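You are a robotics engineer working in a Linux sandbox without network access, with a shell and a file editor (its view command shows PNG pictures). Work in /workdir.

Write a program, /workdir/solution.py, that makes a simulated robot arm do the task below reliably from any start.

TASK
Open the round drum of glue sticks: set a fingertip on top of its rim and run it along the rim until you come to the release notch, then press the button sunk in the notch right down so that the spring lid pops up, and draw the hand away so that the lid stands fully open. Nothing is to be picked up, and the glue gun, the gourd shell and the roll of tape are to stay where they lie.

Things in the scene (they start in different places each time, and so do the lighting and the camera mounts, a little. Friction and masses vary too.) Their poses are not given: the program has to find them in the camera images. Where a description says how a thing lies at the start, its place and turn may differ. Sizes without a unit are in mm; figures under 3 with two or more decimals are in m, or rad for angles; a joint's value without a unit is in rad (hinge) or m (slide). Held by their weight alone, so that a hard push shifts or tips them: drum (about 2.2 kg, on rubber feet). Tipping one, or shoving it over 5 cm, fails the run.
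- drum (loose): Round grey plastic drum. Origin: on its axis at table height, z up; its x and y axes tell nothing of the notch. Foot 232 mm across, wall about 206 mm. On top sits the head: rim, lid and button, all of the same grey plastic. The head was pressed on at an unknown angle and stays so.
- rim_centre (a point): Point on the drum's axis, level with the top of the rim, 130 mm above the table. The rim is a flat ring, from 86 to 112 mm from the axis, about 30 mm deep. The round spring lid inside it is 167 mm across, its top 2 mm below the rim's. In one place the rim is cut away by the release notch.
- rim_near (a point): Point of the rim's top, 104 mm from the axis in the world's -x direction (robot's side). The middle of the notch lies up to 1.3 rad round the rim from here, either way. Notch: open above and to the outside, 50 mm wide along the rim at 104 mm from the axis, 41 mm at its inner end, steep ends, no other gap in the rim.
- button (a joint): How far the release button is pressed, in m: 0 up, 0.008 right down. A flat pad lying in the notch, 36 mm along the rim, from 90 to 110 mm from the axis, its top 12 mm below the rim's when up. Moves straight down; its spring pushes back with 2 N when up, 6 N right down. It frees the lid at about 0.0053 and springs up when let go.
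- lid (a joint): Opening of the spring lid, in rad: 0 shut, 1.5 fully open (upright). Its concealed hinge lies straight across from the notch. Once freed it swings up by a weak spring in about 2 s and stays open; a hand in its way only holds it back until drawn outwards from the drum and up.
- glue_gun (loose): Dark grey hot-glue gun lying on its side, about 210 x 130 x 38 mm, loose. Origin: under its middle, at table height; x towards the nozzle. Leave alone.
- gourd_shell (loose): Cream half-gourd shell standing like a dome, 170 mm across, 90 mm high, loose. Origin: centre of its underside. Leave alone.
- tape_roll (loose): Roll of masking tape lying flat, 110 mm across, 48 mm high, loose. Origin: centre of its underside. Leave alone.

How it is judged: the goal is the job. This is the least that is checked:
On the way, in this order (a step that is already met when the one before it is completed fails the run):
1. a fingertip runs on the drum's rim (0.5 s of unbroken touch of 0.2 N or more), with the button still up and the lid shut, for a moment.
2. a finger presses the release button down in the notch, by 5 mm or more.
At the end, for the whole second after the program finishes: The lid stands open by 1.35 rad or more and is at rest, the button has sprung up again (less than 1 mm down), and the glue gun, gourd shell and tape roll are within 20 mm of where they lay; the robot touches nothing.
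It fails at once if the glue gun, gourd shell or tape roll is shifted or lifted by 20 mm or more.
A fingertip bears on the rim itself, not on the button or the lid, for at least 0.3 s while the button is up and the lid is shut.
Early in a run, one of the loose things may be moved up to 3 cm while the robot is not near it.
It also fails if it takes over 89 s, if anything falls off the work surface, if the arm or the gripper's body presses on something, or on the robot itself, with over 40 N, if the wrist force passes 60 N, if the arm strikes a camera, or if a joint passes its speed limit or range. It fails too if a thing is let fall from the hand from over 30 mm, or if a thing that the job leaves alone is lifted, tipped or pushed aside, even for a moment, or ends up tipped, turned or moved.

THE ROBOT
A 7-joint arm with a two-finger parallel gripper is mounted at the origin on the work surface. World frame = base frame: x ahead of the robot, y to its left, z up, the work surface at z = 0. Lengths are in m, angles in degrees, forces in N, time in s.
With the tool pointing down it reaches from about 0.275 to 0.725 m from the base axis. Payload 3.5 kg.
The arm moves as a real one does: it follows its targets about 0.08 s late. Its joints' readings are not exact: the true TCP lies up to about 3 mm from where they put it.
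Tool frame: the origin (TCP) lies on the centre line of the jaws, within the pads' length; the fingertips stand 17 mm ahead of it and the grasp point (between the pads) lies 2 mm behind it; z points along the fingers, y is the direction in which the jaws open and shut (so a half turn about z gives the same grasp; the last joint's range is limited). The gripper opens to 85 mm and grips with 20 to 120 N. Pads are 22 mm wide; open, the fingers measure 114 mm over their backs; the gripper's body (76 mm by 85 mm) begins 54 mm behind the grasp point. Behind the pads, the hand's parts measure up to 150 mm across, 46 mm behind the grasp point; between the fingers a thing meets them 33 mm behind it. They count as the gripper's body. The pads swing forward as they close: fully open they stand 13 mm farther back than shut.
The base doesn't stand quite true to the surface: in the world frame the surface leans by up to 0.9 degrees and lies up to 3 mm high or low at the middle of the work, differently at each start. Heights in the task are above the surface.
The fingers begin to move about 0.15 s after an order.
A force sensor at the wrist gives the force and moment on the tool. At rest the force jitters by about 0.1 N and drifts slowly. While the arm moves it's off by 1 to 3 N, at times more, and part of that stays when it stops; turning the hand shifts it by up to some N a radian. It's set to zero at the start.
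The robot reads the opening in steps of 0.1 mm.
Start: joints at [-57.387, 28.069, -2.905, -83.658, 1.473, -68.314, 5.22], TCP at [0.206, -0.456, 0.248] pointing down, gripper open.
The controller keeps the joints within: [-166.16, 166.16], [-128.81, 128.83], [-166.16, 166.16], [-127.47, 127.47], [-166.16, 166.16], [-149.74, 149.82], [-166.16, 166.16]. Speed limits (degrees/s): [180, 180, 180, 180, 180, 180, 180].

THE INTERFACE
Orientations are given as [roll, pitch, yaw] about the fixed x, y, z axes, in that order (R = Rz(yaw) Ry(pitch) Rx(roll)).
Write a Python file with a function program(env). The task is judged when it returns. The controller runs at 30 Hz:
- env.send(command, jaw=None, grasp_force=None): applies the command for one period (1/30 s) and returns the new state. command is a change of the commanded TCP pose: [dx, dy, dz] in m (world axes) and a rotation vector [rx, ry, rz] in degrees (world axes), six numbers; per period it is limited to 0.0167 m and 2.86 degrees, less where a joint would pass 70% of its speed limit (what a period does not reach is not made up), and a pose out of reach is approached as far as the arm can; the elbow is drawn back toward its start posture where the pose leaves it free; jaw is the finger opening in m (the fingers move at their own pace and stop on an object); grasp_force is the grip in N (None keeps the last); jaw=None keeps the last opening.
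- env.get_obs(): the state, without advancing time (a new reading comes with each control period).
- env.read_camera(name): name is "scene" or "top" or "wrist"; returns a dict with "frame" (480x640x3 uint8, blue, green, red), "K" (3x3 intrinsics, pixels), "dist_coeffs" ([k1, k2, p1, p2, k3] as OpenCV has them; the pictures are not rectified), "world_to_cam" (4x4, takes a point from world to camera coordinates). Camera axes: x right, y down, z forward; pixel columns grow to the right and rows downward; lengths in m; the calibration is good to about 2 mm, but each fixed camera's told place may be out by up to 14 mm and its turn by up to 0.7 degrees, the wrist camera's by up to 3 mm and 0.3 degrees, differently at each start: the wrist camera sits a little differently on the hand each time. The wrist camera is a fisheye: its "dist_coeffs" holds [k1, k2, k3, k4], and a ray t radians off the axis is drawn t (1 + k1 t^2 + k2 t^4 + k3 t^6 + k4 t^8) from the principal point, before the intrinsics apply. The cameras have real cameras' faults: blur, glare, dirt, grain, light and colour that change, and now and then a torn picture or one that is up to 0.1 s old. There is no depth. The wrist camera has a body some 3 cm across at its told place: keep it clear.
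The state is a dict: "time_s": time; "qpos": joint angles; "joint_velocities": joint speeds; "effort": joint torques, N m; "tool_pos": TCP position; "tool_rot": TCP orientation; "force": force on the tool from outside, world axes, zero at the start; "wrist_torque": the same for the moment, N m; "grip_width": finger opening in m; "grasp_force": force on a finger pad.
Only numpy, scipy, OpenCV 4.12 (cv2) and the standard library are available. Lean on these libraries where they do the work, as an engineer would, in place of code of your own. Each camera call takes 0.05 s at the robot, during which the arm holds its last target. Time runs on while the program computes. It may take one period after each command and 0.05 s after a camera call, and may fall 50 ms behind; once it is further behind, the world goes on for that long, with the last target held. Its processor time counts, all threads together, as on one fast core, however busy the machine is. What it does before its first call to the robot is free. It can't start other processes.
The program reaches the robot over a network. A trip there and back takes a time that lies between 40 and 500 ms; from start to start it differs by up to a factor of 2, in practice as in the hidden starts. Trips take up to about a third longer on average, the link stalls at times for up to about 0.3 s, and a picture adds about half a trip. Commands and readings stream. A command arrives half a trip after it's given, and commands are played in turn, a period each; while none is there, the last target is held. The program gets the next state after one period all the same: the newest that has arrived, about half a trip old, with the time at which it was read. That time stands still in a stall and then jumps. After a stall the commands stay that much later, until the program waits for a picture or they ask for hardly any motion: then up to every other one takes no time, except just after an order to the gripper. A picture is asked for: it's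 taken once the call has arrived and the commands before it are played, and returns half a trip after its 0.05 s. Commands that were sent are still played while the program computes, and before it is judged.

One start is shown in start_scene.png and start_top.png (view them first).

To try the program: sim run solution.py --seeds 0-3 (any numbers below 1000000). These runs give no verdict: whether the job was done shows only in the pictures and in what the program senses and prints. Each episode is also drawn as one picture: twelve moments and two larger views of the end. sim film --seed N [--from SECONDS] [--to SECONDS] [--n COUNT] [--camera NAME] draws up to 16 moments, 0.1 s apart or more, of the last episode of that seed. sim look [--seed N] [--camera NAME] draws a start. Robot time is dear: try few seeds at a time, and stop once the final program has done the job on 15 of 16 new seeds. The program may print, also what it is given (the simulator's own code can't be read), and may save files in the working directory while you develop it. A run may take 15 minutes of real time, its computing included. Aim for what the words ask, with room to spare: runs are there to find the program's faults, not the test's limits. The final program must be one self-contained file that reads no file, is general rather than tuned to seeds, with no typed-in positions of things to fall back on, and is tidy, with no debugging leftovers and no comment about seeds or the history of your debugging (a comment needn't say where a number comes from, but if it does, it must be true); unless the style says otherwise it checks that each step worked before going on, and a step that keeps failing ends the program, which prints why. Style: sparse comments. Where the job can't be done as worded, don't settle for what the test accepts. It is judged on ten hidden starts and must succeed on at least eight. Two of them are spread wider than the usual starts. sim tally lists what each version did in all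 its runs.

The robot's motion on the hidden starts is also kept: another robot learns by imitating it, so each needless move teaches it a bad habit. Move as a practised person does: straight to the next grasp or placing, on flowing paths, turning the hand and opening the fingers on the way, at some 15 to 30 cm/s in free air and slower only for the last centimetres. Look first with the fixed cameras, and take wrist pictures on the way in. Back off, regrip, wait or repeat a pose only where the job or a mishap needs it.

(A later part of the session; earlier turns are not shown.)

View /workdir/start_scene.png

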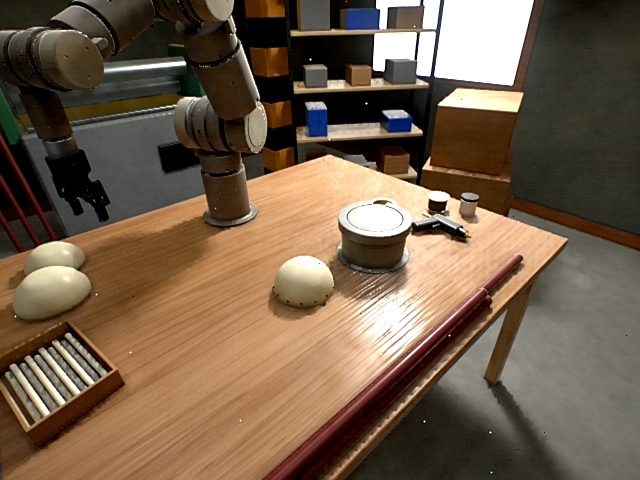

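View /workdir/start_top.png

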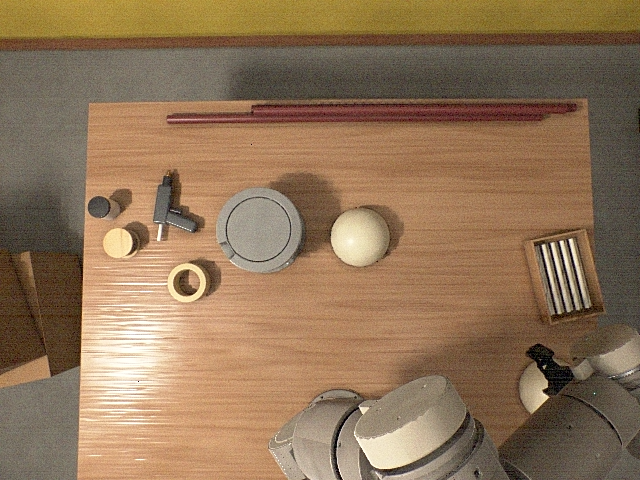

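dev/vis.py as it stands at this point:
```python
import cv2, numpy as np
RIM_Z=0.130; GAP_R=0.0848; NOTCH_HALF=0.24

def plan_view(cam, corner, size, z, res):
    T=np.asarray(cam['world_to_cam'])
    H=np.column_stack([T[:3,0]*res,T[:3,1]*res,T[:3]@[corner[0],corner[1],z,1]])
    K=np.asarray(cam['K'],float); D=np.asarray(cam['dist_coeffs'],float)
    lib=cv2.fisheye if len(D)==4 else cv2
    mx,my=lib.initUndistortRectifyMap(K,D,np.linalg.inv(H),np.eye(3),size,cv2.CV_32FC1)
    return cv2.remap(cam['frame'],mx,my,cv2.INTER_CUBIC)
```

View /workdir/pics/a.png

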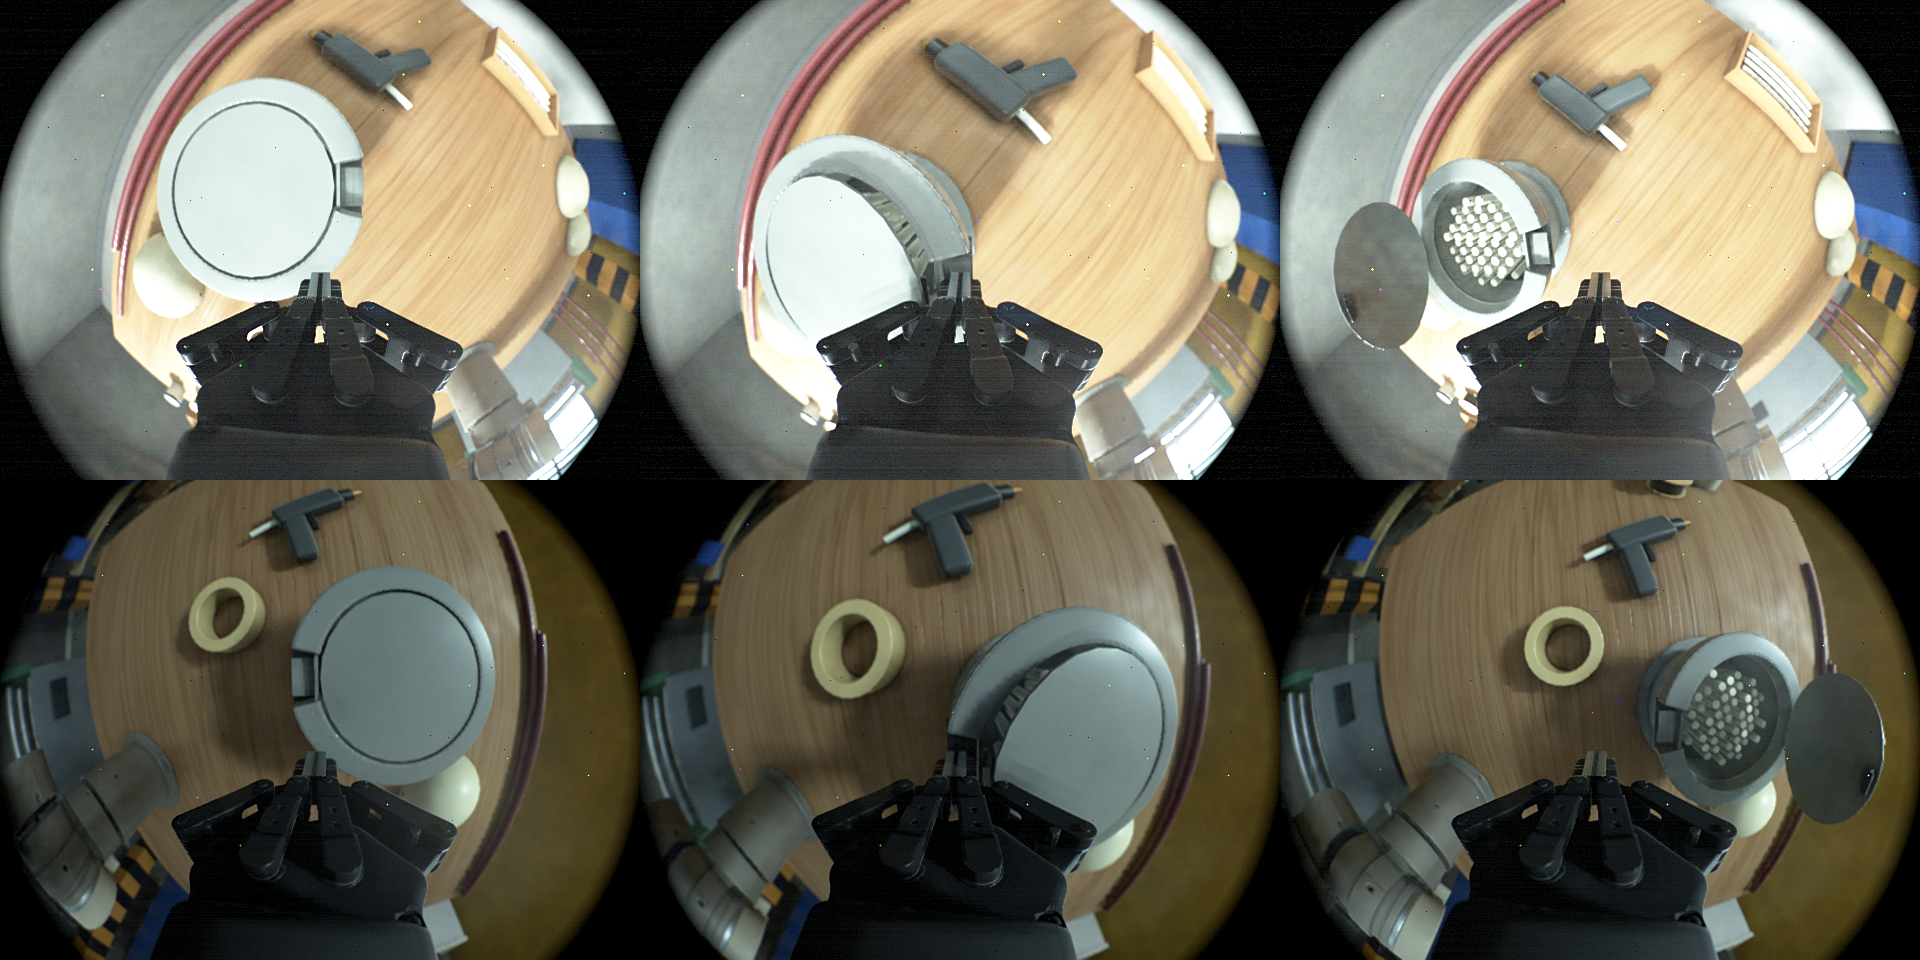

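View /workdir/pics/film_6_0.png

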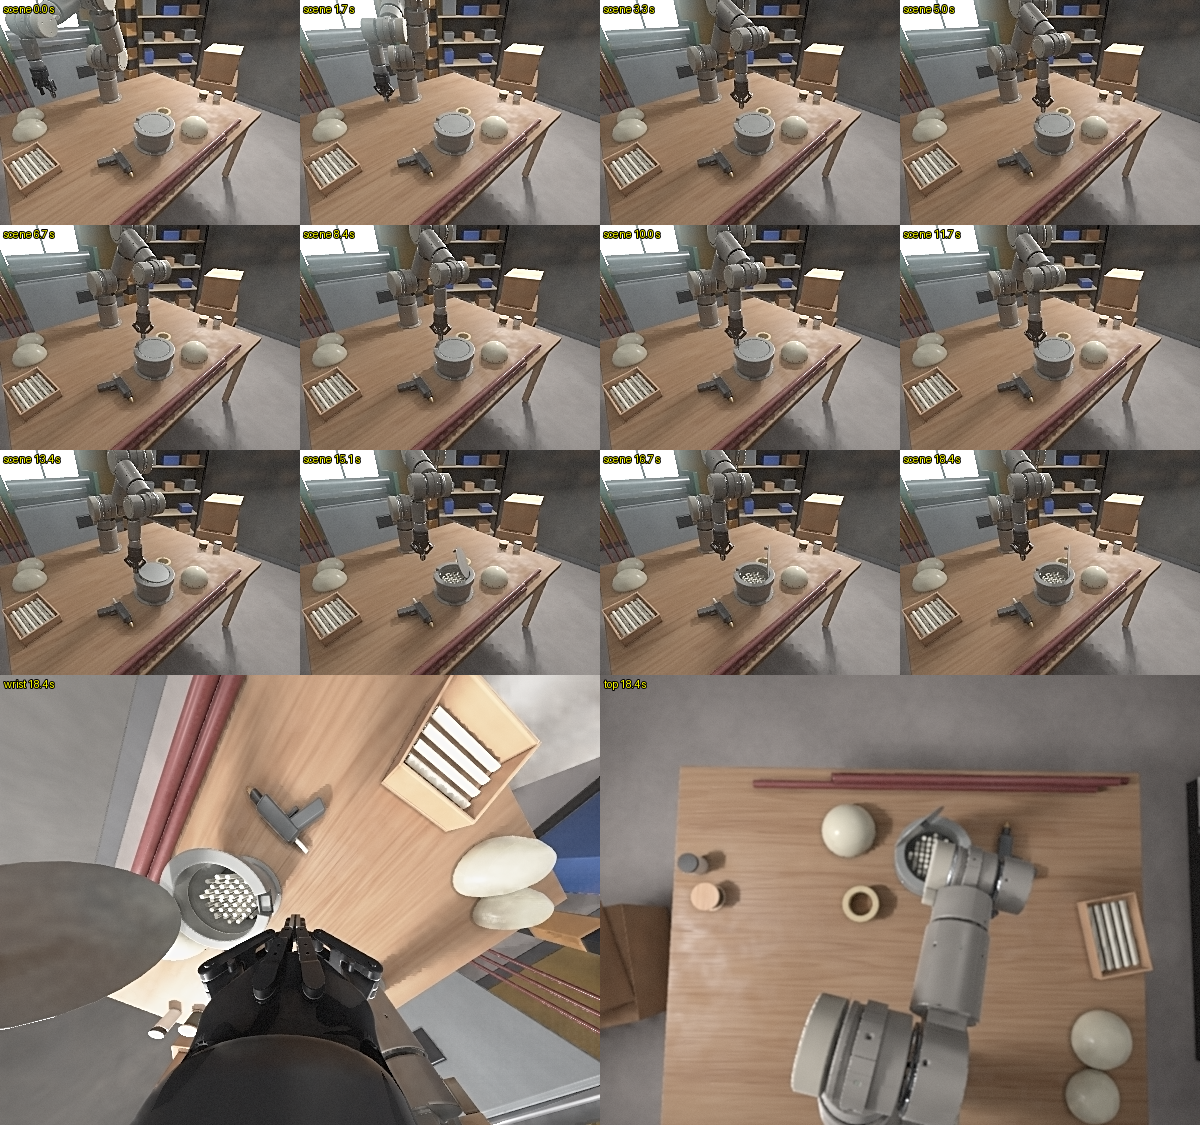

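```bash
cd /workdir; cat > dev/p2.py <<'E'
import pickle,glob,cv2,numpy as np,sys
sys.path.insert(0,'dev')
from vis import *
np.set_printoptions(precision=2,suppress=True,linewidth=170)
rows=[]
for f,c in zip(sorted(glob.glob('data/exp1*')),[(.645,-.07),(.5225,.15)]):
    log,cams=pickle.load(open(f,'rb'))
    t=np.array([o['time_s'] for _,_,o in log]); print(np.round(np.diff(t)*120).astype(int))
    print([(n,round(o['time_s'],2)) for n,cc,o in cams])
    w=[cc for n,cc,o in cams if n=='wrist']
    rows.append(np.hstack([plan_view(w[1],np.array(c)-.125,(500,500),.129,.0005)]+[cv2.resize(w[k]['frame'][200:350,245:395],(500,500),interpolation=cv2.INTER_CUBIC) for k in (2,3)]))
cv2.imwrite('pics/a.png',np.vstack(rows))
E
python3 dev/p2.py
```

View /workdir/pics/a.png

```text
[ 4  4  3  4  0  8  4  5  3  5  4  4  4  4  4  4  4  1  6  4  5  3  5  3  5  4  4  4  4  4  4  4  4  3  5  4  4  3  5  4  4  3  5  4  4  4  4  4  4  4  3  5  4  4  4  4
  4  4  4  4  4  3  4  5  4  4  4  4  4  4  4  3  5  3  5  4  3  5  3  5  4  4  4  4  3  5  4  4  3  5  4  4  3  5  3  5  4  3  5 25  3  5  4  3  5 51  3  5  4  4  4  4
  3  4  5  4  4  4  4  4  4  4  4  3  4  5  4  4  4  4  3  5  4  3  3  6  4  4  2  6  4  4  4  4  4  4  3  4  5  3  5  4  3  5  4  4  4  3  4  5  4  4  4  4  4  4  2  6
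  4  3  5  4  4  4  4  4  4  4  4  4  4  4  4  3  5  3  5  4  4  4  4  4  4  3  5  3  4  5  4  4  3  4  5  4  4  4  4  4  3  5  3  5  4  3  4  4  5  4  4  4  4  4  4  4
  4  3  5  4  4  2  6  3  5  4  4  4  4  4  4  4  3  5  4  4  3  5  4  4  3  5  4  4  4  3  4  5  4  2  6  4  3  5  1  0 11  3  5  3  5  4  4  4  4  4  4  3  5  3  4  5
  4  4  3  5  4  4  3  4  5  4  2 23  5  4  4  4  4  3  4  5  4  4  4  4  4  4  4  4  4  2  6  3  5  4  4  3  4  4  4  5  4  4  3  5  4  4  4  4  3  5  4  4  3  5  4  4
  4  3  5  4  3  5  2  5  5  4  4  4  4  4  4  4  4  4  3  5  3  5  4  4  4  3  5  3  4  5  4  4  4  4 36  4  4  4  3  5  4  3  5  4  4  4  4  4  3  5  4  2  6  3  5  4
  4  3  4  4  5  4  4  3 52  3  5 53  3  5 55  4  4 50  0 10 57  4  4]
[('top', 0.1), ('wrist', 3.62), ('wrist', 3.95), ('top', 4.08), ('scene', 4.21), ('wrist', 10.56), ('wrist', 13.32), ('scene', 13.45), ('wrist', 14.6), ('scene', 14.72), ('top', 14.85), ('wrist', 15.07), ('scene', 15.22), ('top', 15.36), ('wrist', 15.59), ('scene', 15.74), ('top', 15.88), ('wrist', 16.12), ('scene', 16.24), ('top', 16.38), ('wrist', 16.65), ('scene', 16.78), ('top', 16.93)]
[ 2  5  5  2  5  4  5  4  4  3  4  4  3  6  3  5  4  3  3  6  4  3  5  4  3  5  3  5  4  3  5  3  4  5  3  4  4  4  4  3  0 10  3  4  4  4  4  4  5  4  3  4  4  5  4  2
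  5  5  3  5  3  4  4  4  5  3  4  5  3  5  4  4  4  3  4  5  4  2  5  5  3  5  3  3  5  3  4  6  4  3  4  4  4  4  5  3  5  3  4 27  4  5  4  3  3 55  5  4  4  4  4  4
  4  5  4  3  3  6  4  4  3  5  3  5  3  4  5  4  2  5  5  3  4  4  4  5  3  5  4  3  5  3  3  6  3  5  3  5  4  3  4  4  5  4  4  3  4  4  5  3  3  6  2  5  4  4  4  5
  2  5  4  4  5  3  5  3  4  4  4  3  5  5  3  5  4  3  5  4  4  4  4  3  4  3  4  4  5  4  5  3  5  3  3  6  3  4  4  4  4  4  3  6  4  3  4  4  4  4  5  4  4  3  5  3
  3  5  4  4  4  4  4  4  4  5  3  5  4  3  4  4  4  5  3  4  5  3  4  4  4  4  4  5  4  3  4  3  6  2  5  4  5  3  4  4  3  6  4  3  4  5  4  4  3  5  4  4  3  3  5  5
  3  4  4  5  3  5  4  4  3  4  5  4  3  5  3  5  3  3  5  4  4  5  4  3  4 24  3  5  4  3  3  4  5  5  3  4  4  4  4  3  6  4  4  3  4  4  5  3  5  3  5  4  4  4  4  4
  4  4  3  4  5  2  5  5  4  3  4  5  3  5  4  4  2  6  4  3  4  5  4  4  4  3  5  3  5  4  4  3  4  5  4  3  5  3  3  6  3  4  5  4  3  3  5  4  5 40  3  4  5  3  4  4
  5  2  5  4  5  3  4  5  3  5  4  3  5  2  5  4  3  5  4  5  3  4  3 58  1  0 70  4  3 58  3  4 59  4  4 62  4  5]
[('top', 0.11), ('wrist', 3.62), ('wrist', 3.98), ('top', 4.12), ('scene', 4.26), ('wrist', 11.08), ('wrist', 13.92), ('scene', 14.05), ('wrist', 15.21), ('scene', 15.34), ('top', 15.49), ('wrist', 15.79), ('scene', 15.94), ('top', 16.07), ('wrist', 16.32), ('scene', 16.48), ('top', 16.62), ('wrist', 16.88), ('scene', 17.03), ('top', 17.18), ('wrist', 17.43), ('scene', 17.61), ('top', 17.76)]
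```

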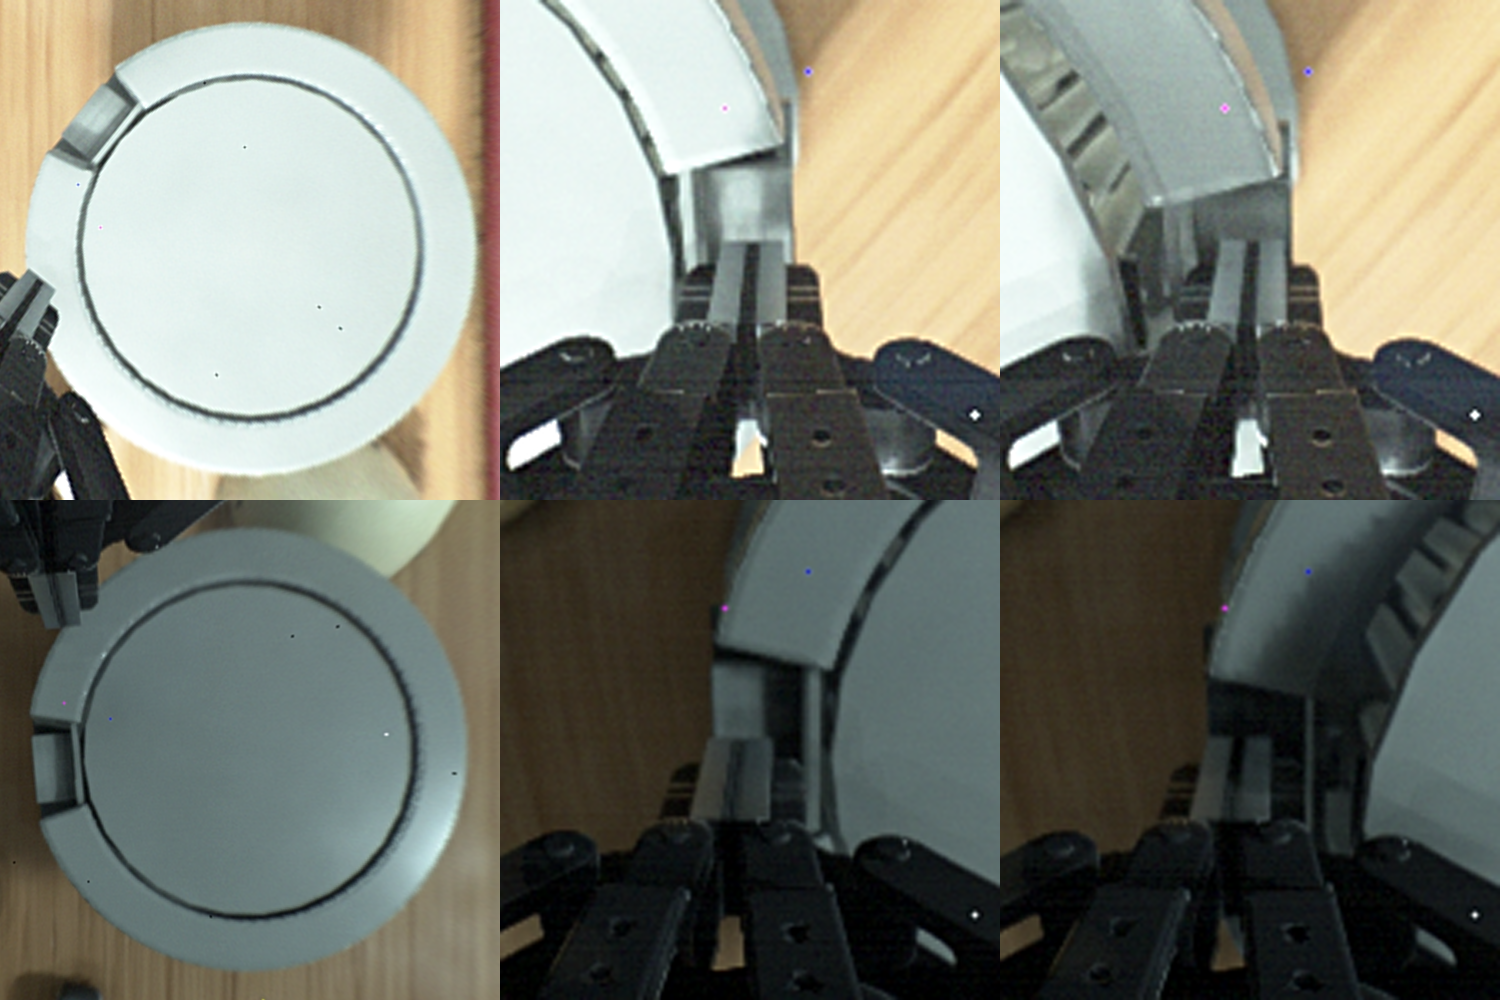

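```bash
cd /workdir; cat > solution.py <<'E'
"""Open the glue-stick drum: run the shut fingertips along its rim, press the sunk button, draw away."""
from collections import deque
from dataclasses import dataclass

import cv2
import numpy as np
from scipy.ndimage import gaussian_filter1d
from scipy.optimize import least_squares
from scipy.spatial.transform import Rotation

DT = 1 / 30
UP = np.array([0.0, 0.0, 1.0])

RIM_HEIGHT = 0.130
GAP_R = 0.0848            # dark line between lid and rim
LID_R = 0.0835
NOTCH_HALF = 0.24         # rad
NOTCH_SPREAD = 1.5        # rad searched either side of the robot's side
BUTTON_TOP = 0.012        # below the rim
BUTTON_DOWN = 0.020

TIP = 0.017               # fingertips ahead of the TCP
HAND_ROW = 262            # the hand fills the wrist picture below this row
HOVER = 0.040
RUN_ARC = 0.75            # rad from touchdown to the middle of the notch
LAND_R = 0.100
PRESS_R = 0.106           # keeps the backs of the fingers off the notch's inner wall
EDGE_TO_MIDDLE = 0.012    # travel left when the fingertips slip off the rim

AIR_SPEED = 0.28
TURN_SPEED = 1.2          # rad/s
RUN_SPEED = 0.035
TOUCH_SPEED = 0.007
RUN_FORCE = 7.0
STIFFNESS = 15e3          # N/m, fingertips on the drum
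TRIES = 3


class StepFailed(Exception):
    pass


def radial(angle):
    angle = np.asarray(angle)
    return np.stack([np.cos(angle), np.sin(angle), np.zeros_like(angle)], -1)


def wrap(angle):
    return (angle + np.pi) % (2 * np.pi) - np.pi


def ease(u):
    u = np.clip(u, 0, 1)
    return u * u * (3 - 2 * u)


@dataclass
class Drum:
    centre: np.ndarray    # on the axis, level with the rim
    notch: float          # bearing of the notch from the axis

    def tcp(self, angle, r, height=0.0):
        """TCP position that puts the fingertips at this bearing, radius and height over the rim."""
        return self.centre + r * radial(angle) + (TIP + height) * UP

    def bearing(self, p):
        return self.notch + wrap(np.arctan2(*(p - self.centre)[1::-1]) - self.notch)


# ---------------------------------------------------------------- seeing

class Picture:
    def __init__(self, shot):
        self.K = np.asarray(shot["K"], float)
        self.dist = np.asarray(shot["dist_coeffs"], float)
        self.T = np.asarray(shot["world_to_cam"], float)
        self.eye = np.linalg.inv(self.T)[:3, 3]
        self.on_wrist = len(self.dist) == 4
        self.lens = cv2.fisheye if self.on_wrist else cv2
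        self.colour = np.log(cv2.GaussianBlur(shot["frame"], (0, 0), 0.6).astype(np.float32) + 10)
        self.grey = self.colour.mean(2)

    def plan(self, corner, size, cell):
        """Log brightness on a level grid."""
        H = np.column_stack([self.T[:3, :2] * cell, self.T[:3] @ np.append(corner, 1)])
        maps = self.lens.initUndistortRectifyMap(self.K, self.dist, np.linalg.inv(H), np.eye(3),
                                                 size, cv2.CV_32FC1)
        return cv2.remap(self.grey, *maps, cv2.INTER_LINEAR, borderMode=cv2.BORDER_REPLICATE)

    def sample(self, image, points):
        """Image values at a 2-D array of world points, and which of them the hand leaves in view."""
        local = points.reshape(-1, 1, 3) @ self.T[:3, :3].T + self.T[:3, 3]
        uv = self.lens.projectPoints(local, np.zeros(3), np.zeros(3), self.K, self.dist)[0]
        uv = uv.reshape(*points.shape[:2], 2).astype(np.float32)
        values = cv2.remap(image, uv, None, cv2.INTER_LINEAR, borderMode=cv2.BORDER_REPLICATE)
        return values, (uv[..., 1] < HAND_ROW) | (not self.on_wrist)


def polar(centre, angles, radii):
    return centre + radial(angles)[:, None] * radii[:, None]


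def find_ring(pic, middle, half_span):
    """Rough centre of the thin dark ring round the lid, by a matched filter."""
    cell = 0.0025
    corner = middle - np.append(half_span, 0)
    plan = pic.plan(corner, tuple(int(2 * h / cell) for h in half_span), cell)
    plan = cv2.GaussianBlur(plan, (0, 0), 0.5)
    dark = np.minimum(cv2.morphologyEx(plan, cv2.MORPH_BLACKHAT, np.ones((5, 5))) / 0.15, 1)
    off = np.abs(np.hypot(*np.mgrid[-42:43, -42:43]) * cell - GAP_R)
    line = np.exp(-(off / 0.0025) ** 2)
    beside = 1.0 * (np.abs(off - 0.012) < 0.004)
    score = cv2.filter2D(dark, -1, line / line.sum() - beside / beside.sum(), borderType=cv2.BORDER_CONSTANT)
    return corner + np.append(cv2.minMaxLoc(score)[3], 0) * cell


def fit_ring(pic, centre):
    """Refine the ring's centre (from the wrist also its height); return it and the share of it seen."""
    angles = np.linspace(0, 2 * np.pi, 120, endpoint=False)
    offsets = np.linspace(-0.010, 0.010, 51)
    basis = np.column_stack([radial(angles)[:, :2], np.ones_like(angles)])
    blur, slack = (2.5, 0.001) if pic.on_wrist else (4.0, 0.002)
    for _ in range(2):
        profile, _ = pic.sample(pic.grey, polar(centre, angles, GAP_R + offsets))
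        dip = gaussian_filter1d(profile, blur, axis=1) * -1 + gaussian_filter1d(profile, 3 * blur, axis=1)
        found = offsets[dip.argmax(1)]
        clear = dip.max(1) > 0.015
        if clear.sum() < 10:
            return centre, 0.0
        fit = least_squares(lambda x: (basis @ x - found)[clear], np.zeros(3), lambda x: basis[clear],
                            loss="cauchy", f_scale=slack / 2).x
        centre = centre + np.append(fit[:2], 0)
        if pic.on_wrist:
            centre = pic.eye + (centre - pic.eye) * GAP_R / (GAP_R + fit[2])
    return centre, np.mean(clear & (np.abs(basis @ fit - found) < slack))


def find_notch(pic, centre):
    """Bearing of the notch, from the pair of radial edges at its ends, and how well it stands out."""
    pitch = 0.01
    half = round(NOTCH_HALF / pitch)
    angles = np.pi + np.arange(-NOTCH_SPREAD - NOTCH_HALF, NOTCH_SPREAD + NOTCH_HALF, pitch)
    band, visible = pic.sample(pic.grey, polar(centre, angles, np.linspace(0.091, 0.107, 12)))
    slope = gaussian_filter1d(band, 1.2, axis=0, order=1)
    edge = np.abs(np.median(slope, axis=1)) * visible.all(1)
    busy = np.convolve(edge, np.ones(2 * half + 1) / (2 * half + 1), "valid")
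    score = np.cbrt(edge[:-2 * half] * edge[2 * half:] * busy)
    best = score.argmax()
    rival = score[np.abs(np.arange(len(score)) - best) > 2 * half].max()
    return angles[best + half], score[best] / max(rival, 0.003)


def see_drum(pic, middle, half_span):
    centre, share = fit_ring(pic, find_ring(pic, middle, half_span))
    if share < 0.5:
        raise StepFailed("no drum with a shut lid in the picture")
    notch, contrast = find_notch(pic, centre)
    return Drum(centre, notch), contrast > 1.8


def sticks_showing(pic, drum):
    """The shut lid is plain, the glue sticks under it are not."""
    disc = pic.plan(drum.centre - [0.05, 0.05, 0], (40, 40), 0.0025)
    detail = cv2.GaussianBlur(disc, (0, 0), 1.0) - cv2.GaussianBlur(disc, (0, 0), 3.0)
    return np.median(np.abs(detail)) > 0.025


def lid_angle(pic, drum):
    """Opening of the raised lid: the tilt at which its outline best follows edges in the picture."""
    tilts = np.arange(0.5, 1.7, 0.02)
    around = np.linspace(-2.0, 2.0, 60)
    out, across = radial(drum.notch), radial(drum.notch + np.pi / 2)
    hinge = drum.centre - LID_R * out - 0.004 * UP
    along = (np.cos(tilts)[:, None] * out + np.sin(tilts)[:, None] * UP)[:, None]
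    spokes = np.cos(around)[:, None] * along + np.sin(around)[:, None] * across
    inside, outside = (pic.sample(pic.colour, hinge + LID_R * along + (LID_R + d) * spokes)[0]
                       for d in (-0.003, 0.003))
    step = gaussian_filter1d(inside - outside, 2, axis=1)
    return tilts[np.minimum(np.linalg.norm(step, axis=2), 0.3).mean(1).argmax()]


# ---------------------------------------------------------------- moving

class Arm:
    """Keeps the tool pointing down; `target` is where the TCP will read once it has caught up."""

    def __init__(self, env):
        self.env = env
        self.obs = env.get_obs()
        self.target = self.pos
        self.rot = Rotation.from_euler("xyz", self.obs["tool_rot"], degrees=True)
        self.yaw = np.radians(self.obs["tool_rot"][2])
        self.zero = np.zeros(3)
        self.forces = deque([self.zero], maxlen=8)
        self.lag = 6      # periods from a command to its reading
        self.silent = 0

    @property
    def pos(self):
        return np.array(self.obs["tool_pos"], float)

    @property
    def force(self):
        return self.forces[-1] - self.zero

    def tare(self):
        self.zero = np.median(self.forces, axis=0)

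    def step(self, target, rot=None, jaw=None):
        rot = self.rot if rot is None else rot
        turn = (rot * self.rot.inv()).as_rotvec(degrees=True)
        then = self.obs["time_s"]
        self.obs = self.env.send([*(target - self.target), *turn], jaw=jaw)
        self.target, self.rot = np.array(target), rot
        self.forces.append(np.array(self.obs["force"], float))
        self.silent = self.silent + 1 if self.obs["time_s"] <= then else 0

    def feel(self, target):
        """A step near contact: sit out a stalled link, and let the queued commands drain."""
        self.step(target)
        stalled = 0
        while self.silent >= 2:
            self.step(target)
            stalled += 1
        for _ in range(stalled):
            self.step(target)

    def hold(self, seconds):
        for _ in range(round(seconds / DT)):
            self.step(self.target)

    def look(self, name):
        pic = Picture(self.env.read_camera(name))
        self.obs = self.env.get_obs()
        return pic

    def sweep(self, via, goal, speed, yaw=None, end_speed=0.0, jaw=None):
        """Follow a curve bent towards `via`, turning on the way; yields before each next period."""
        u = np.linspace(0, 1, 200)[:, None]
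        curve = (1 - u) ** 2 * self.target + 2 * u * (1 - u) * via + u ** 2 * goal
        arc = np.append(0, np.cumsum(np.linalg.norm(np.diff(curve, axis=0), axis=1)))
        yaw0, yaw = self.yaw, self.yaw if yaw is None else yaw
        tilt = (self.rot * pointing_down(yaw0).inv()).as_rotvec()
        ramp = min(0.6, 0.2 + 2.5 * arc[-1])
        duration = max(arc[-1] / speed + ramp, 2 * ramp, abs(yaw - yaw0) / TURN_SPEED + ramp)
        t = np.arange(1, round(duration / DT) + 1) * DT
        tail = ease((t[-1] - t) / ramp)
        pace = ease(t / ramp) * tail
        creep = end_speed * DT * (1 - tail)
        creep *= min(1, arc[-1] / max(2 * creep.sum(), 1e-9))
        done = np.cumsum(pace) / pace.sum()
        for share, s in zip(done, done * (arc[-1] - creep.sum()) + np.cumsum(creep)):
            self.yaw = yaw0 + share * (yaw - yaw0)
            rot = Rotation.from_rotvec(tilt * (1 - share)) * pointing_down(self.yaw)
            self.step(np.array([np.interp(s, arc, c) for c in curve.T]), rot, jaw)
            jaw = None
            yield


def pointing_down(yaw):
    return Rotation.from_euler("xyz", [np.pi, 0, yaw])


# ---------------------------------------------------------------- the job

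def approach_for(drum):
    """Sense of the run and hand yaw: the camera leads along the rim, clear of the lid's swing."""
    azimuth = np.arctan2(*drum.tcp(drum.notch, PRESS_R)[1::-1])
    sense = 1 if np.cos(drum.notch + np.pi / 2 - azimuth) > 0 else -1
    return sense, azimuth + wrap(drum.notch + sense * np.pi / 2 - azimuth)


def locate(arm):
    middle, half_span = np.array([0.55, 0.0, RIM_HEIGHT]), (0.42, 0.6)
    for name in ("top", "top", "scene", "top", "scene"):
        try:
            drum, notch_clear = see_drum(arm.look(name), middle, half_span)
        except StepFailed:
            continue
        return drum
    raise StepFailed("the fixed cameras do not show the drum")


def fly_over(arm, drum):
    """Come to rest above the touchdown point and measure the drum with the wrist camera."""
    for _ in range(TRIES):
        sense, yaw = approach_for(drum)
        goal = drum.tcp(drum.notch - sense * RUN_ARC, LAND_R, HOVER)
        via = np.append(goal[:2], max(arm.target[2], goal[2]))
        trail, lags = [], []
        for _ in arm.sweep(via, goal, AIR_SPEED, yaw, jaw=0.0):
            trail.append(arm.target)
            if len(trail) > 30 and np.linalg.norm(trail[-1] - trail[-2]) > 0.004:
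                lags.append(np.linalg.norm(np.array(trail[::-1]) - arm.pos, axis=1).argmin() + 1)
        if lags:
            arm.lag = int(np.median(lags))
        for _ in range(TRIES):
            try:
                seen, notch_clear = see_drum(arm.look("wrist"), drum.centre, (0.18, 0.18))
            except StepFailed:
                continue
            if notch_clear and abs(seen.centre[2] - RIM_HEIGHT) < 0.018:
                break
        else:
            raise StepFailed("the wrist camera does not show the rim and its notch")
        arm.target = arm.pos
        agrees = abs(seen.notch - drum.notch) < 0.3
        drum = seen
        if agrees:
            return drum, sense
    raise StepFailed("the pictures disagree about where the notch is")


def touch_down(arm, drum, sense):
    """Set the fingertips on the rim; returns the last target heights, still on their way to the arm."""
    start = drum.notch - sense * RUN_ARC
    yaw = arm.yaw + wrap(drum.notch + sense * np.pi / 2 - arm.yaw)
    goal = drum.tcp(start, LAND_R, 0.005)
    heights = deque([arm.target[2]], maxlen=arm.lag)
    for _ in arm.sweep(goal + 0.02 * UP, goal, 0.15, yaw, TOUCH_SPEED):
        heights.append(arm.target[2])
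        if arm.pos[2] > goal[2] + 0.004:
            arm.tare()
        elif arm.force[2] > 4:
            return heights
    while arm.force[2] < 2.0:
        if arm.target[2] < goal[2] - 0.015:
            raise StepFailed("the fingertips did not meet the rim")
        arm.feel(arm.target - TOUCH_SPEED * DT * UP)
        heights.append(arm.target[2])
    return heights


def run_rim(arm, drum, sense, heights):
    """Slide along the rim until it ends under the fingertips; returns the TCP's height on the rim."""
    def travelled(p):
        return (sense * (drum.bearing(p) - drum.notch) + RUN_ARC) * PRESS_R

    length = RUN_ARC * PRESS_R
    s, speed = travelled(arm.target), 0.0
    goal, level, touch, longest = length, arm.pos[2], 0, 0
    while goal - s > 1e-4 or touch:
        if arm.force[2] > 1.5:
            touch += 1
            longest = max(longest, touch)
            goal = max(length, travelled(arm.pos) + EDGE_TO_MIDDLE)
            if arm.force[2] > 3:
                level = arm.pos[2]
        else:
            touch = 0
        if goal > length + 0.04:
            raise StepFailed("no notch was felt along the rim")
        if np.linalg.norm(arm.force) > 35:
            raise StepFailed("the fingertips caught on the rim")

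        # Commands still under way count as force to come, or the delay would set up a bounce.
        coming = arm.force[2] + STIFFNESS * (heights[0] - heights[-1])
        heights.append(heights[-1] + 0.3 * (coming - RUN_FORCE) / STIFFNESS)
        speed = min(speed + 0.1 * DT, RUN_SPEED, np.sqrt(0.3 * max(goal - s, 0)))
        s += min(speed * DT, max(goal - s, 0))
        p = drum.tcp(drum.notch + sense * (s / PRESS_R - RUN_ARC), np.interp(s, [0, length], [LAND_R, PRESS_R]))
        arm.feel(np.append(p[:2], heights[-1]))
    if longest * DT < 0.7:
        raise StepFailed("the fingertips did not stay on the rim")
    return level


def press(arm, level):
    """Push the button down to its stop; returns how far below the rim the fingertips came."""
    speed = 0.0
    while True:
        depth, ordered = level - arm.pos[2], level - arm.target[2]
        at_stop = depth > BUTTON_DOWN - 0.0015 and arm.force[2] > 9
        if at_stop or arm.force[2] > 18 or ordered > BUTTON_DOWN + 0.004:
            return depth
        limit = np.interp(ordered, [BUTTON_TOP - 0.002, BUTTON_TOP + 0.002, BUTTON_DOWN - 0.001],
                          [0.040, 0.020, 0.006])
        speed = min(speed + 0.12 * DT, limit if depth > 0.0005 else 0.015)
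        arm.feel(arm.target - speed * DT * UP)


def draw_away(arm, drum):
    goal = drum.tcp(drum.notch, PRESS_R + 0.065, 0.06)
    for _ in arm.sweep(np.append(arm.target[:2], goal[2] - 0.03), goal, 0.2):
        pass


def lid_opened(arm, drum):
    """Watch the lid come to rest upright; False if it is still shut."""
    last, shut = 0.0, 0
    for _ in range(12):
        pic = arm.look("wrist")
        if sticks_showing(pic, drum):
            angle = lid_angle(pic, drum)
            if angle > 1.38 and abs(angle - last) < 0.03:
                return True
            last, shut = angle, 0
        else:
            shut += 1
            if shut == 4:
                return False
        arm.hold(0.25)
    raise RuntimeError


def program(env):
    arm = Arm(env)
    drum = locate(arm)
    print('top', drum)
    drum, sense = fly_over(arm, drum)
    print('wrist', drum, arm.lag, arm.obs['time_s'])
    heights = touch_down(arm, drum, sense)
    print('touch err mm', (arm.pos[2]-TIP-drum.centre[2])*1e3, arm.obs['time_s'])
    level = run_rim(arm, drum, sense, heights)
    print('level', level, drum.bearing(arm.target)-drum.notch, arm.obs['time_s'])
    print('depth', press(arm, level), arm.obs['time_s'])
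    draw_away(arm, drum)
    print(lid_opened(arm, drum), arm.obs['time_s'])
E
cat > dev/t_vis.py <<'E'
import pickle,glob,cv2,numpy as np,sys,time
sys.path.insert(0,'.')
from solution import *
np.set_printoptions(precision=4,suppress=True,linewidth=170)
M=np.array([.55,0,.13])
for f in sorted(glob.glob('data/probe*')):
    d=pickle.load(open(f,'rb'))
    for n in ('top','scene'):
        t=time.process_time();p=Picture(d[n]);c,sh=fit_ring(p,find_ring(p,M,(.42,.6)));print(n,c,sh,find_notch(p,c),time.process_time()-t)
for f in sorted(glob.glob('data/exp1*')):
    log,cams=pickle.load(open(f,'rb'))
    d,_=see_drum(Picture(cams[0][1]),M,(.42,.6));print(d)
    w=[(cc,o) for n,cc,o in cams if n=='wrist']
    for cc,o in w[:2]:
        t=time.process_time();p=Picture(cc);c,sh=fit_ring(p,find_ring(p,d.centre,(.18,.18)));nn=find_notch(p,c);print(c,sh,nn,time.process_time()-t,sticks_showing(p,Drum(c,nn[0])))
    d=Drum(c,nn[0])
    for cc,o in w[4:]:
        t=time.process_time();p=Picture(cc);print(o['time_s'],sticks_showing(p,d),lid_angle(p,d),time.process_time()-t)
E
OMP_NUM_THREADS=1 python3 dev/t_vis.py
```

```bash
cd /workdir; time (for s in 10 11 12 13 14 15 16 17 18 19 20 21; do f=$(sim look --seed $s --camera top | sed 's/picture: //'); cp $f data/top_$s.png; done); ls data
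```

```text
top [ 0.657  -0.1478  0.13  ] 0.9916666666666667 (np.float64(1.8815926535897936), np.float64(15.227787014289865)) 0.030117421000000033
scene [ 0.663  -0.1432  0.13  ] 0.9333333333333333 (np.float64(1.8815926535897936), np.float64(7.819898649773779)) 0.024915850000000017
top [0.5152 0.1659 0.13  ] 0.9416666666666667 (np.float64(3.0515926535897946), np.float64(9.15886704797922)) 0.023734717999999988
scene [0.5372 0.1416 0.13  ] 0.725 (np.float64(3.0515926535897946), np.float64(3.7769701332740193)) 0.023799428999999983
top [0.5813 0.0419 0.13  ] 0.9583333333333334 (np.float64(3.7915926535897952), np.float64(7.708355908538486)) 0.02346570800000003
scene [0.5648 0.0469 0.13  ] 0.875 (np.float64(3.7815926535897955), np.float64(11.30308557612008)) 0.022724271000000074
top [ 0.6506 -0.0723  0.13  ] 0.9916666666666667 (np.float64(3.811592653589795), np.float64(11.33678102011404)) 0.021949656999999956
scene [ 0.6303 -0.0586  0.13  ] 0.925 (np.float64(3.801592653589795), np.float64(7.883795021603815)) 0.02272465899999998
Drum(centre=array([ 0.6506, -0.0723,  0.13  ]), notch=np.float64(3.811592653589795))
[ 0.6446 -0.0713  0.1299] 1.0 (np.float64(3.8215926535897955), np.float64(16.92704197937249)) 0.015721768999999997 False
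[ 0.6446 -0.0714  0.1299] 1.0 (np.float64(3.8215926535897955), np.float64(38.88080746459059)) 0.015066396000000037 False
14.6 True 0.7600000000000002 0.009584063000000032
15.075 True 1.0800000000000005 0.008460823000000062
15.5917 True 1.3600000000000008 0.00920567299999997
16.1167 True 1.520000000000001 0.007678812999999951
16.65 True 1.520000000000001 0.009193673000000069
Drum(centre=array([0.5152, 0.1659, 0.13  ]), notch=np.float64(3.0515926535897946))
[0.5224 0.1496 0.1263] 1.0 (np.float64(3.061592653589795), np.float64(16.15186546583268)) 0.015033525999999964 False
[0.5225 0.1495 0.1262] 1.0 (np.float64(3.061592653589795), np.float64(16.098096868082592)) 0.014789445000000012 False
15.2083 True 0.8000000000000003 0.008482372999999988
15.7917 True 1.1400000000000006 0.008334492999999998
16.3167 True 1.4400000000000008 0.00810100299999994
16.875 True 1.4800000000000009 0.008801352999999956
17.4333 True 1.4800000000000009 0.008681172999999931
```

```text
exp1_1799223491148.pkl
exp1_1799223493015.pkl
probe_1799223328608.pkl
probe_1799223328708.pkl
probe_1799223328878.pkl
probe_1799223329377.pkl
top_10.png
top_11.png
top_12.png
top_13.png
top_14.png
top_15.png
top_16.png
top_17.png
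top_18.png
top_19.png
top_20.png
top_21.png

real	0m25.674s
user	0m0.361s
sys	0m0.126s
```

```bash
cd /workdir; cat > dev/t_top.py <<'E'
import pickle,glob,cv2,numpy as np,sys,time
sys.path.insert(0,'.');sys.path.insert(0,'dev')
from solution import *
from vis import plan_view
np.set_printoptions(precision=4,suppress=True,linewidth=170)
M=np.array([.55,0,.13])
cam=pickle.load(open(sorted(glob.glob('data/probe*'))[1],'rb'))['top']
cam=dict(pickle.load(open(sorted(glob.glob('data/probe*'))[3],'rb'))['top'])
ims=[]
for f in sorted(glob.glob('data/top_*png'))+['start_top.png']:
    cam['frame']=cv2.imread(f);p=Picture(cam);c,sh=fit_ring(p,find_ring(p,M,(.42,.6)));n,q=find_notch(p,c);print(f,c,round(sh,2),round(n-np.pi,2),round(q,1))
    v=plan_view(cam,c[:2]-.15,(300,300),.13,.001)
    for a in(n-.24,n+.24): cv2.line(v,tuple((150+115*radial(a)[:2]).astype(int)),tuple((150+135*radial(a)[:2]).astype(int)),(0,0,255))
    ims.append(v)
ims+= [ims[0]*0]*2
cv2.imwrite('pics/a.png',np.vstack([np.hstack(ims[i:i+5]) for i in(0,5,10)]))
E
python3 dev/t_top.py
sed -i 's/^RIM_HEIGHT = 0.130/RIM_HEIGHT = 0.130/; s/    return Drum(centre, notch), contrast > 1.8/    return Drum(centre + GAP_DEPTH * UP, notch), contrast > 1.8/; s/^LID_R = 0.0835/GAP_DEPTH = 0.002\nLID_R = 0.0835/' solution.py
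cat > dev/mk.sh <<'E'
#!/bin/bash
# builds dev/logged.py = solution.py + a recording wrapper
cat /workdir/solution.py > /workdir/dev/logged.py
cat >> /workdir/dev/logged.py <<'P'

_program = program
def program(env):
    import pickle, time, sys
    log, cams = [], []
    class W:
        def get_obs(s): return env.get_obs()
        def read_camera(s, n):
            c = env.read_camera(n); cams.append((n, c, env.get_obs())); return c
        def send(s, c, **k):
            o = env.send(c, **k)
            f = sys._getframe(1); names = []
            while f: names.append(f.f_code.co_name); f = f.f_back
            tag = [n for n in names if n in ('fly_over','touch_down','run_rim','press','draw_away','lid_opened')]
            log.append((tag[0] if tag else '-', np.array(c), o)); return o
    try:
        _program(W())
    finally:
        name = '/workdir/data/run_%d.pkl' % (time.time() * 1000)
        pickle.dump((log, cams), open(name, 'wb')); print(name)
P
E
chmod +x dev/mk.sh; dev/mk.sh; sim run dev/logged.py --seeds 0-3
```

View /workdir/pics/a.png

```text
data/top_10.png [ 0.5555 -0.1722  0.13  ] 0.97 0.23 7.2
data/top_11.png [0.6428 0.0689 0.13  ] 0.96 -1.05 4.0
data/top_12.png [0.4778 0.2549 0.13  ] 0.93 -0.01 10.6
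data/top_13.png [0.6516 0.2174 0.13  ] 0.99 -1.22 5.1
data/top_14.png [0.5331 0.0229 0.13  ] 0.94 0.64 8.4
data/top_15.png [0.6186 0.0478 0.13  ] 0.97 0.35 9.3
data/top_16.png [ 0.5375 -0.0302  0.13  ] 0.98 0.28 10.3
data/top_17.png [ 0.6077 -0.0938  0.13  ] 0.96 -0.78 10.8
data/top_18.png [0.6268 0.1354 0.13  ] 0.95 0.96 9.8
data/top_19.png [0.5524 0.0594 0.13  ] 0.98 -0.37 11.7
data/top_20.png [ 0.5934 -0.0081  0.13  ] 0.99 -0.51 10.0
data/top_21.png [0.5729 0.0439 0.13  ] 0.98 0.52 14.5
start_top.png [0.5458 0.1986 0.13  ] 1.0 -0.98 5.9
seed 0: ran (12.08 s)
  peaks (forces smoothed over 0.04 s; joint_speed as a share of its limit): {'wrist_N': 14.21, 'joint_speed': 0.19}
  printed:
    top Drum(centre=array([ 0.65056687, -0.07226451,  0.132     ]), notch=np.float64(3.811592653589795))
    wrist Drum(centre=array([ 0.64455314, -0.07138836,  0.13192102]), notch=np.float64(3.8215926535897955)) 6 2.7667
    touch err mm -0.5541941199081468 4.175
    level 0.1476745837706206 0.0 6.675
    depth 0.020178013267254963 7.9
    True 10.7583
    /workdir/data/run_1799223766807.pkl
seed 1: ran (12.07 s)
  peaks (forces smoothed over 0.04 s; joint_speed as a share of its limit): {'wrist_N': 18.61, 'joint_speed': 0.19}
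  printed:
    top Drum(centre=array([0.51522952, 0.16591841, 0.132     ]), notch=np.float64(3.0515926535897946))
    wrist Drum(centre=array([0.52256311, 0.14952447, 0.12810931]), notch=np.float64(3.061592653589795)) 7 3.1
    touch err mm 2.2065583136928746 4.1917
    level 0.1471542125739083 0.0 6.6917
    depth 0.019896165823589856 7.8917
    True 10.7333
    /workdir/data/run_1799223767381.pkl
seed 2: ran (13.5 s)
  peaks (forces smoothed over 0.04 s; joint_speed as a share of its limit): {'wrist_N': 25.34, 'joint_speed': 0.21}
  printed:
    top Drum(centre=array([0.58126668, 0.04191087, 0.132     ]), notch=np.float64(3.7915926535897952))
    wrist Drum(centre=array([0.57071779, 0.03951158, 0.1281226 ]), notch=np.float64(3.7915926535897952)) 7 3.1583
    touch err mm 0.9617138059823394 4.4917
    level 0.14519582720191418 0.0 7.1833
    depth 0.020119243661970154 8.85
    True 12.1583
    /workdir/data/run_1799223767938.pkl
seed 3: ran (12.28 s)
  peaks (forces smoothed over 0.04 s; joint_speed as a share of its limit): {'wrist_N': 16.44, 'joint_speed': 0.16}
  printed:
    top Drum(centre=array([ 0.65699309, -0.14782566,  0.132     ]), notch=np.float64(1.8815926535897936))
    wrist Drum(centre=array([ 0.65622969, -0.14060904,  0.12852188]), notch=np.float64(1.8815926535897936)) 5 2.7167
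    touch err mm -1.117111097561796 4.2833
    level 0.14462293799862985 0.0 6.775
    depth 0.019479695085927173 8.0833
    True 10.95
    /workdir/data/run_1799223767731.pkl
seed 0 drawn, picture: /workdir/pics/film_10_0.png
seed 1 drawn, picture: /workdir/pics/film_10_1.png
seed 2 drawn, picture: /workdir/pics/film_10_2.png
seed 3 drawn, picture: /workdir/pics/film_10_3.png
4 run
```

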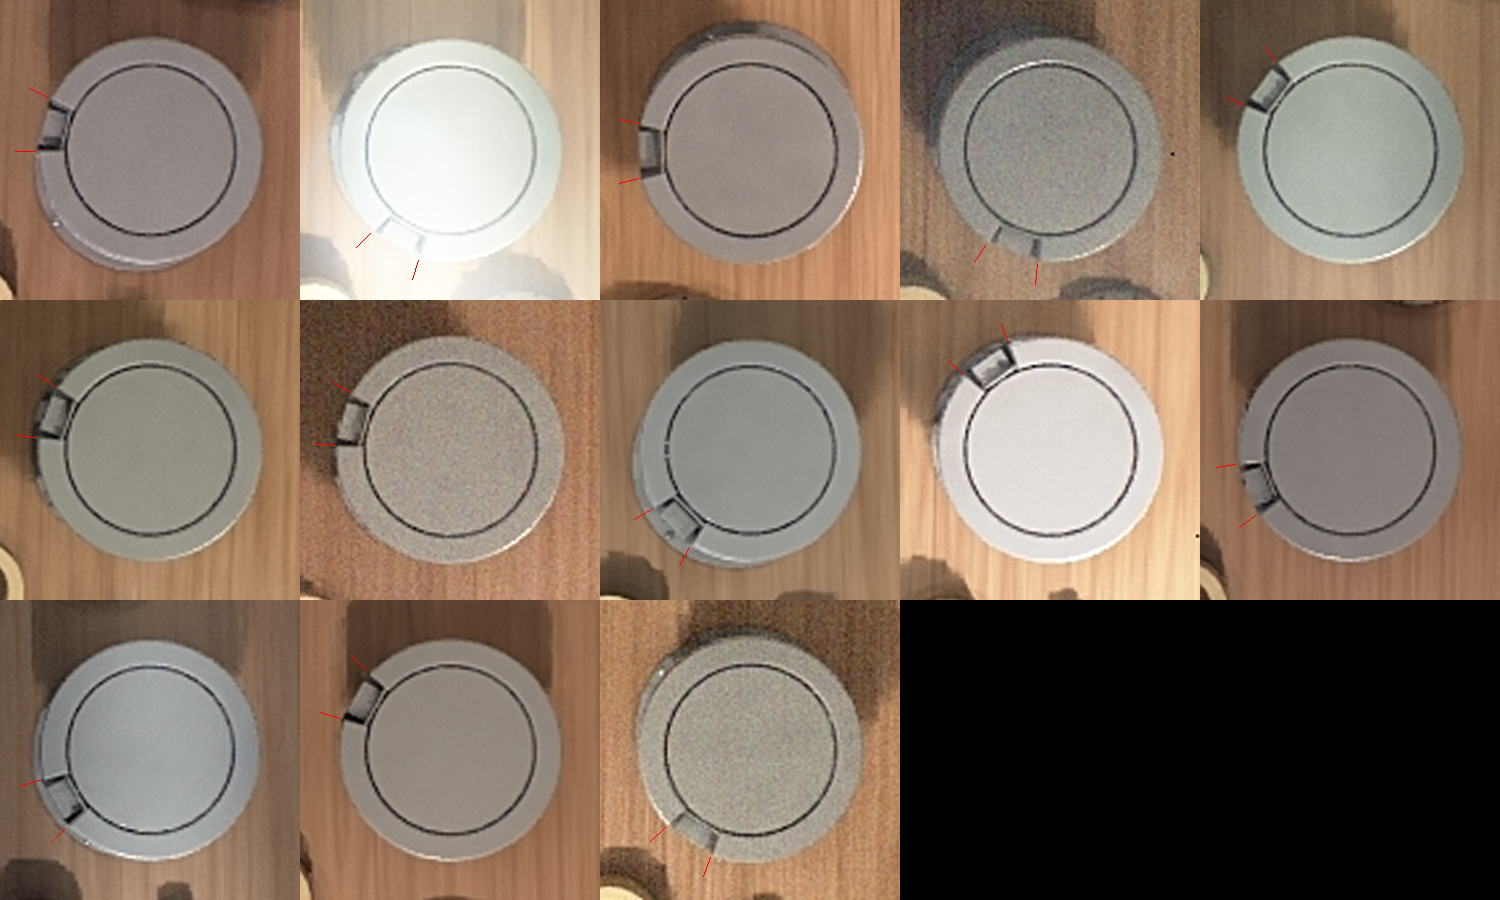

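```bash
cd /workdir; cat > dev/plot.py <<'E'
import pickle,glob,cv2,numpy as np,sys
n=int(sys.argv[1]); files=sorted(glob.glob('data/run_*'))[-n:]
rows=[]
for f in files:
    log,cams=pickle.load(open(f,'rb'))
    tags=[l[0] for l in log]; 
    if 'touch_down' not in tags: continue
    i0=tags.index('touch_down'); 
    i1=max(i for i,t in enumerate(tags) if t in('draw_away','touch_down'))
    cmd=np.cumsum([l[1][:3] for l in log],0); pos=np.array([l[2]['tool_pos'] for l in log]);F=np.array([l[2]['force'] for l in log]);T=np.array([l[2]['time_s'] for l in log])
    cmd+=pos[i0]-cmd[i0-1]; F=F-np.median(F[i0:i0+10],0)
    im=np.full((260,900,3),255,'u1'); sx=min(4,890/(i1-i0))
    for v in range(0,30,5): cv2.line(im,(0,230-v*8),(900,230-v*8),(220,220,220) if v else (0,0,0))
    ir=tags.index('run_rim') if 'run_rim' in tags else i1
    z0=pos[ir,2]
    def pl(y,c): cv2.polylines(im,[np.c_[(np.arange(i0,i1)-i0)*sx,np.clip(y[i0:i1],-50,400)].astype('i4')],False,c,1,cv2.LINE_AA)
    pl(230-8*F[:,2],(0,0,255));pl(230-8*np.hypot(F[:,0],F[:,1]),(0,160,0));pl(50-(pos[:,2]-z0)*8000,(255,0,0));pl(50-(cmd[:,2]-z0)*8000,(255,180,0))
    for i in range(i0+1,i1):
        x=int((i-i0)*sx)
        if tags[i]!=tags[i-1]: cv2.line(im,(x,0),(x,260),(150,150,150))
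        if T[i]<=T[i-1]: cv2.circle(im,(x,250),2,(255,0,255),-1)
    on=[i for i in range(len(log)) if tags[i]=='run_rim' and F[i,2]>1.5]
    if on:
        seg=F[on[0]:on[-1]+1,2]
        s='%s touch %.2fs slid %.0fmm min %.1f max %.1f gaps %d'%(f[-10:-4],T[on[-1]]-T[on[0]],1e3*np.linalg.norm(pos[on[-1]]-pos[on[0]]),seg[2:-4].min(),seg.max(),(seg<1).sum())
        print(s); cv2.putText(im,s,(200,15),0,.5,(0,0,0))
    rows.append(im)
if len(rows)%2: rows.append(rows[0]*0+255)
cv2.imwrite('pics/a.png',np.vstack([np.hstack(rows[i:i+2]) for i in range(0,len(rows),2)]))
E
python3 dev/plot.py 4
```

View /workdir/pics/a.png

```text
766807 touch 2.16s slid 62mm min 2.7 max 11.3 gaps 0
767381 touch 2.09s slid 59mm min 1.6 max 16.6 gaps 0
767731 touch 2.07s slid 58mm min 4.0 max 11.0 gaps 0
767938 touch 2.61s slid 65mm min 2.4 max 17.3 gaps 0
```

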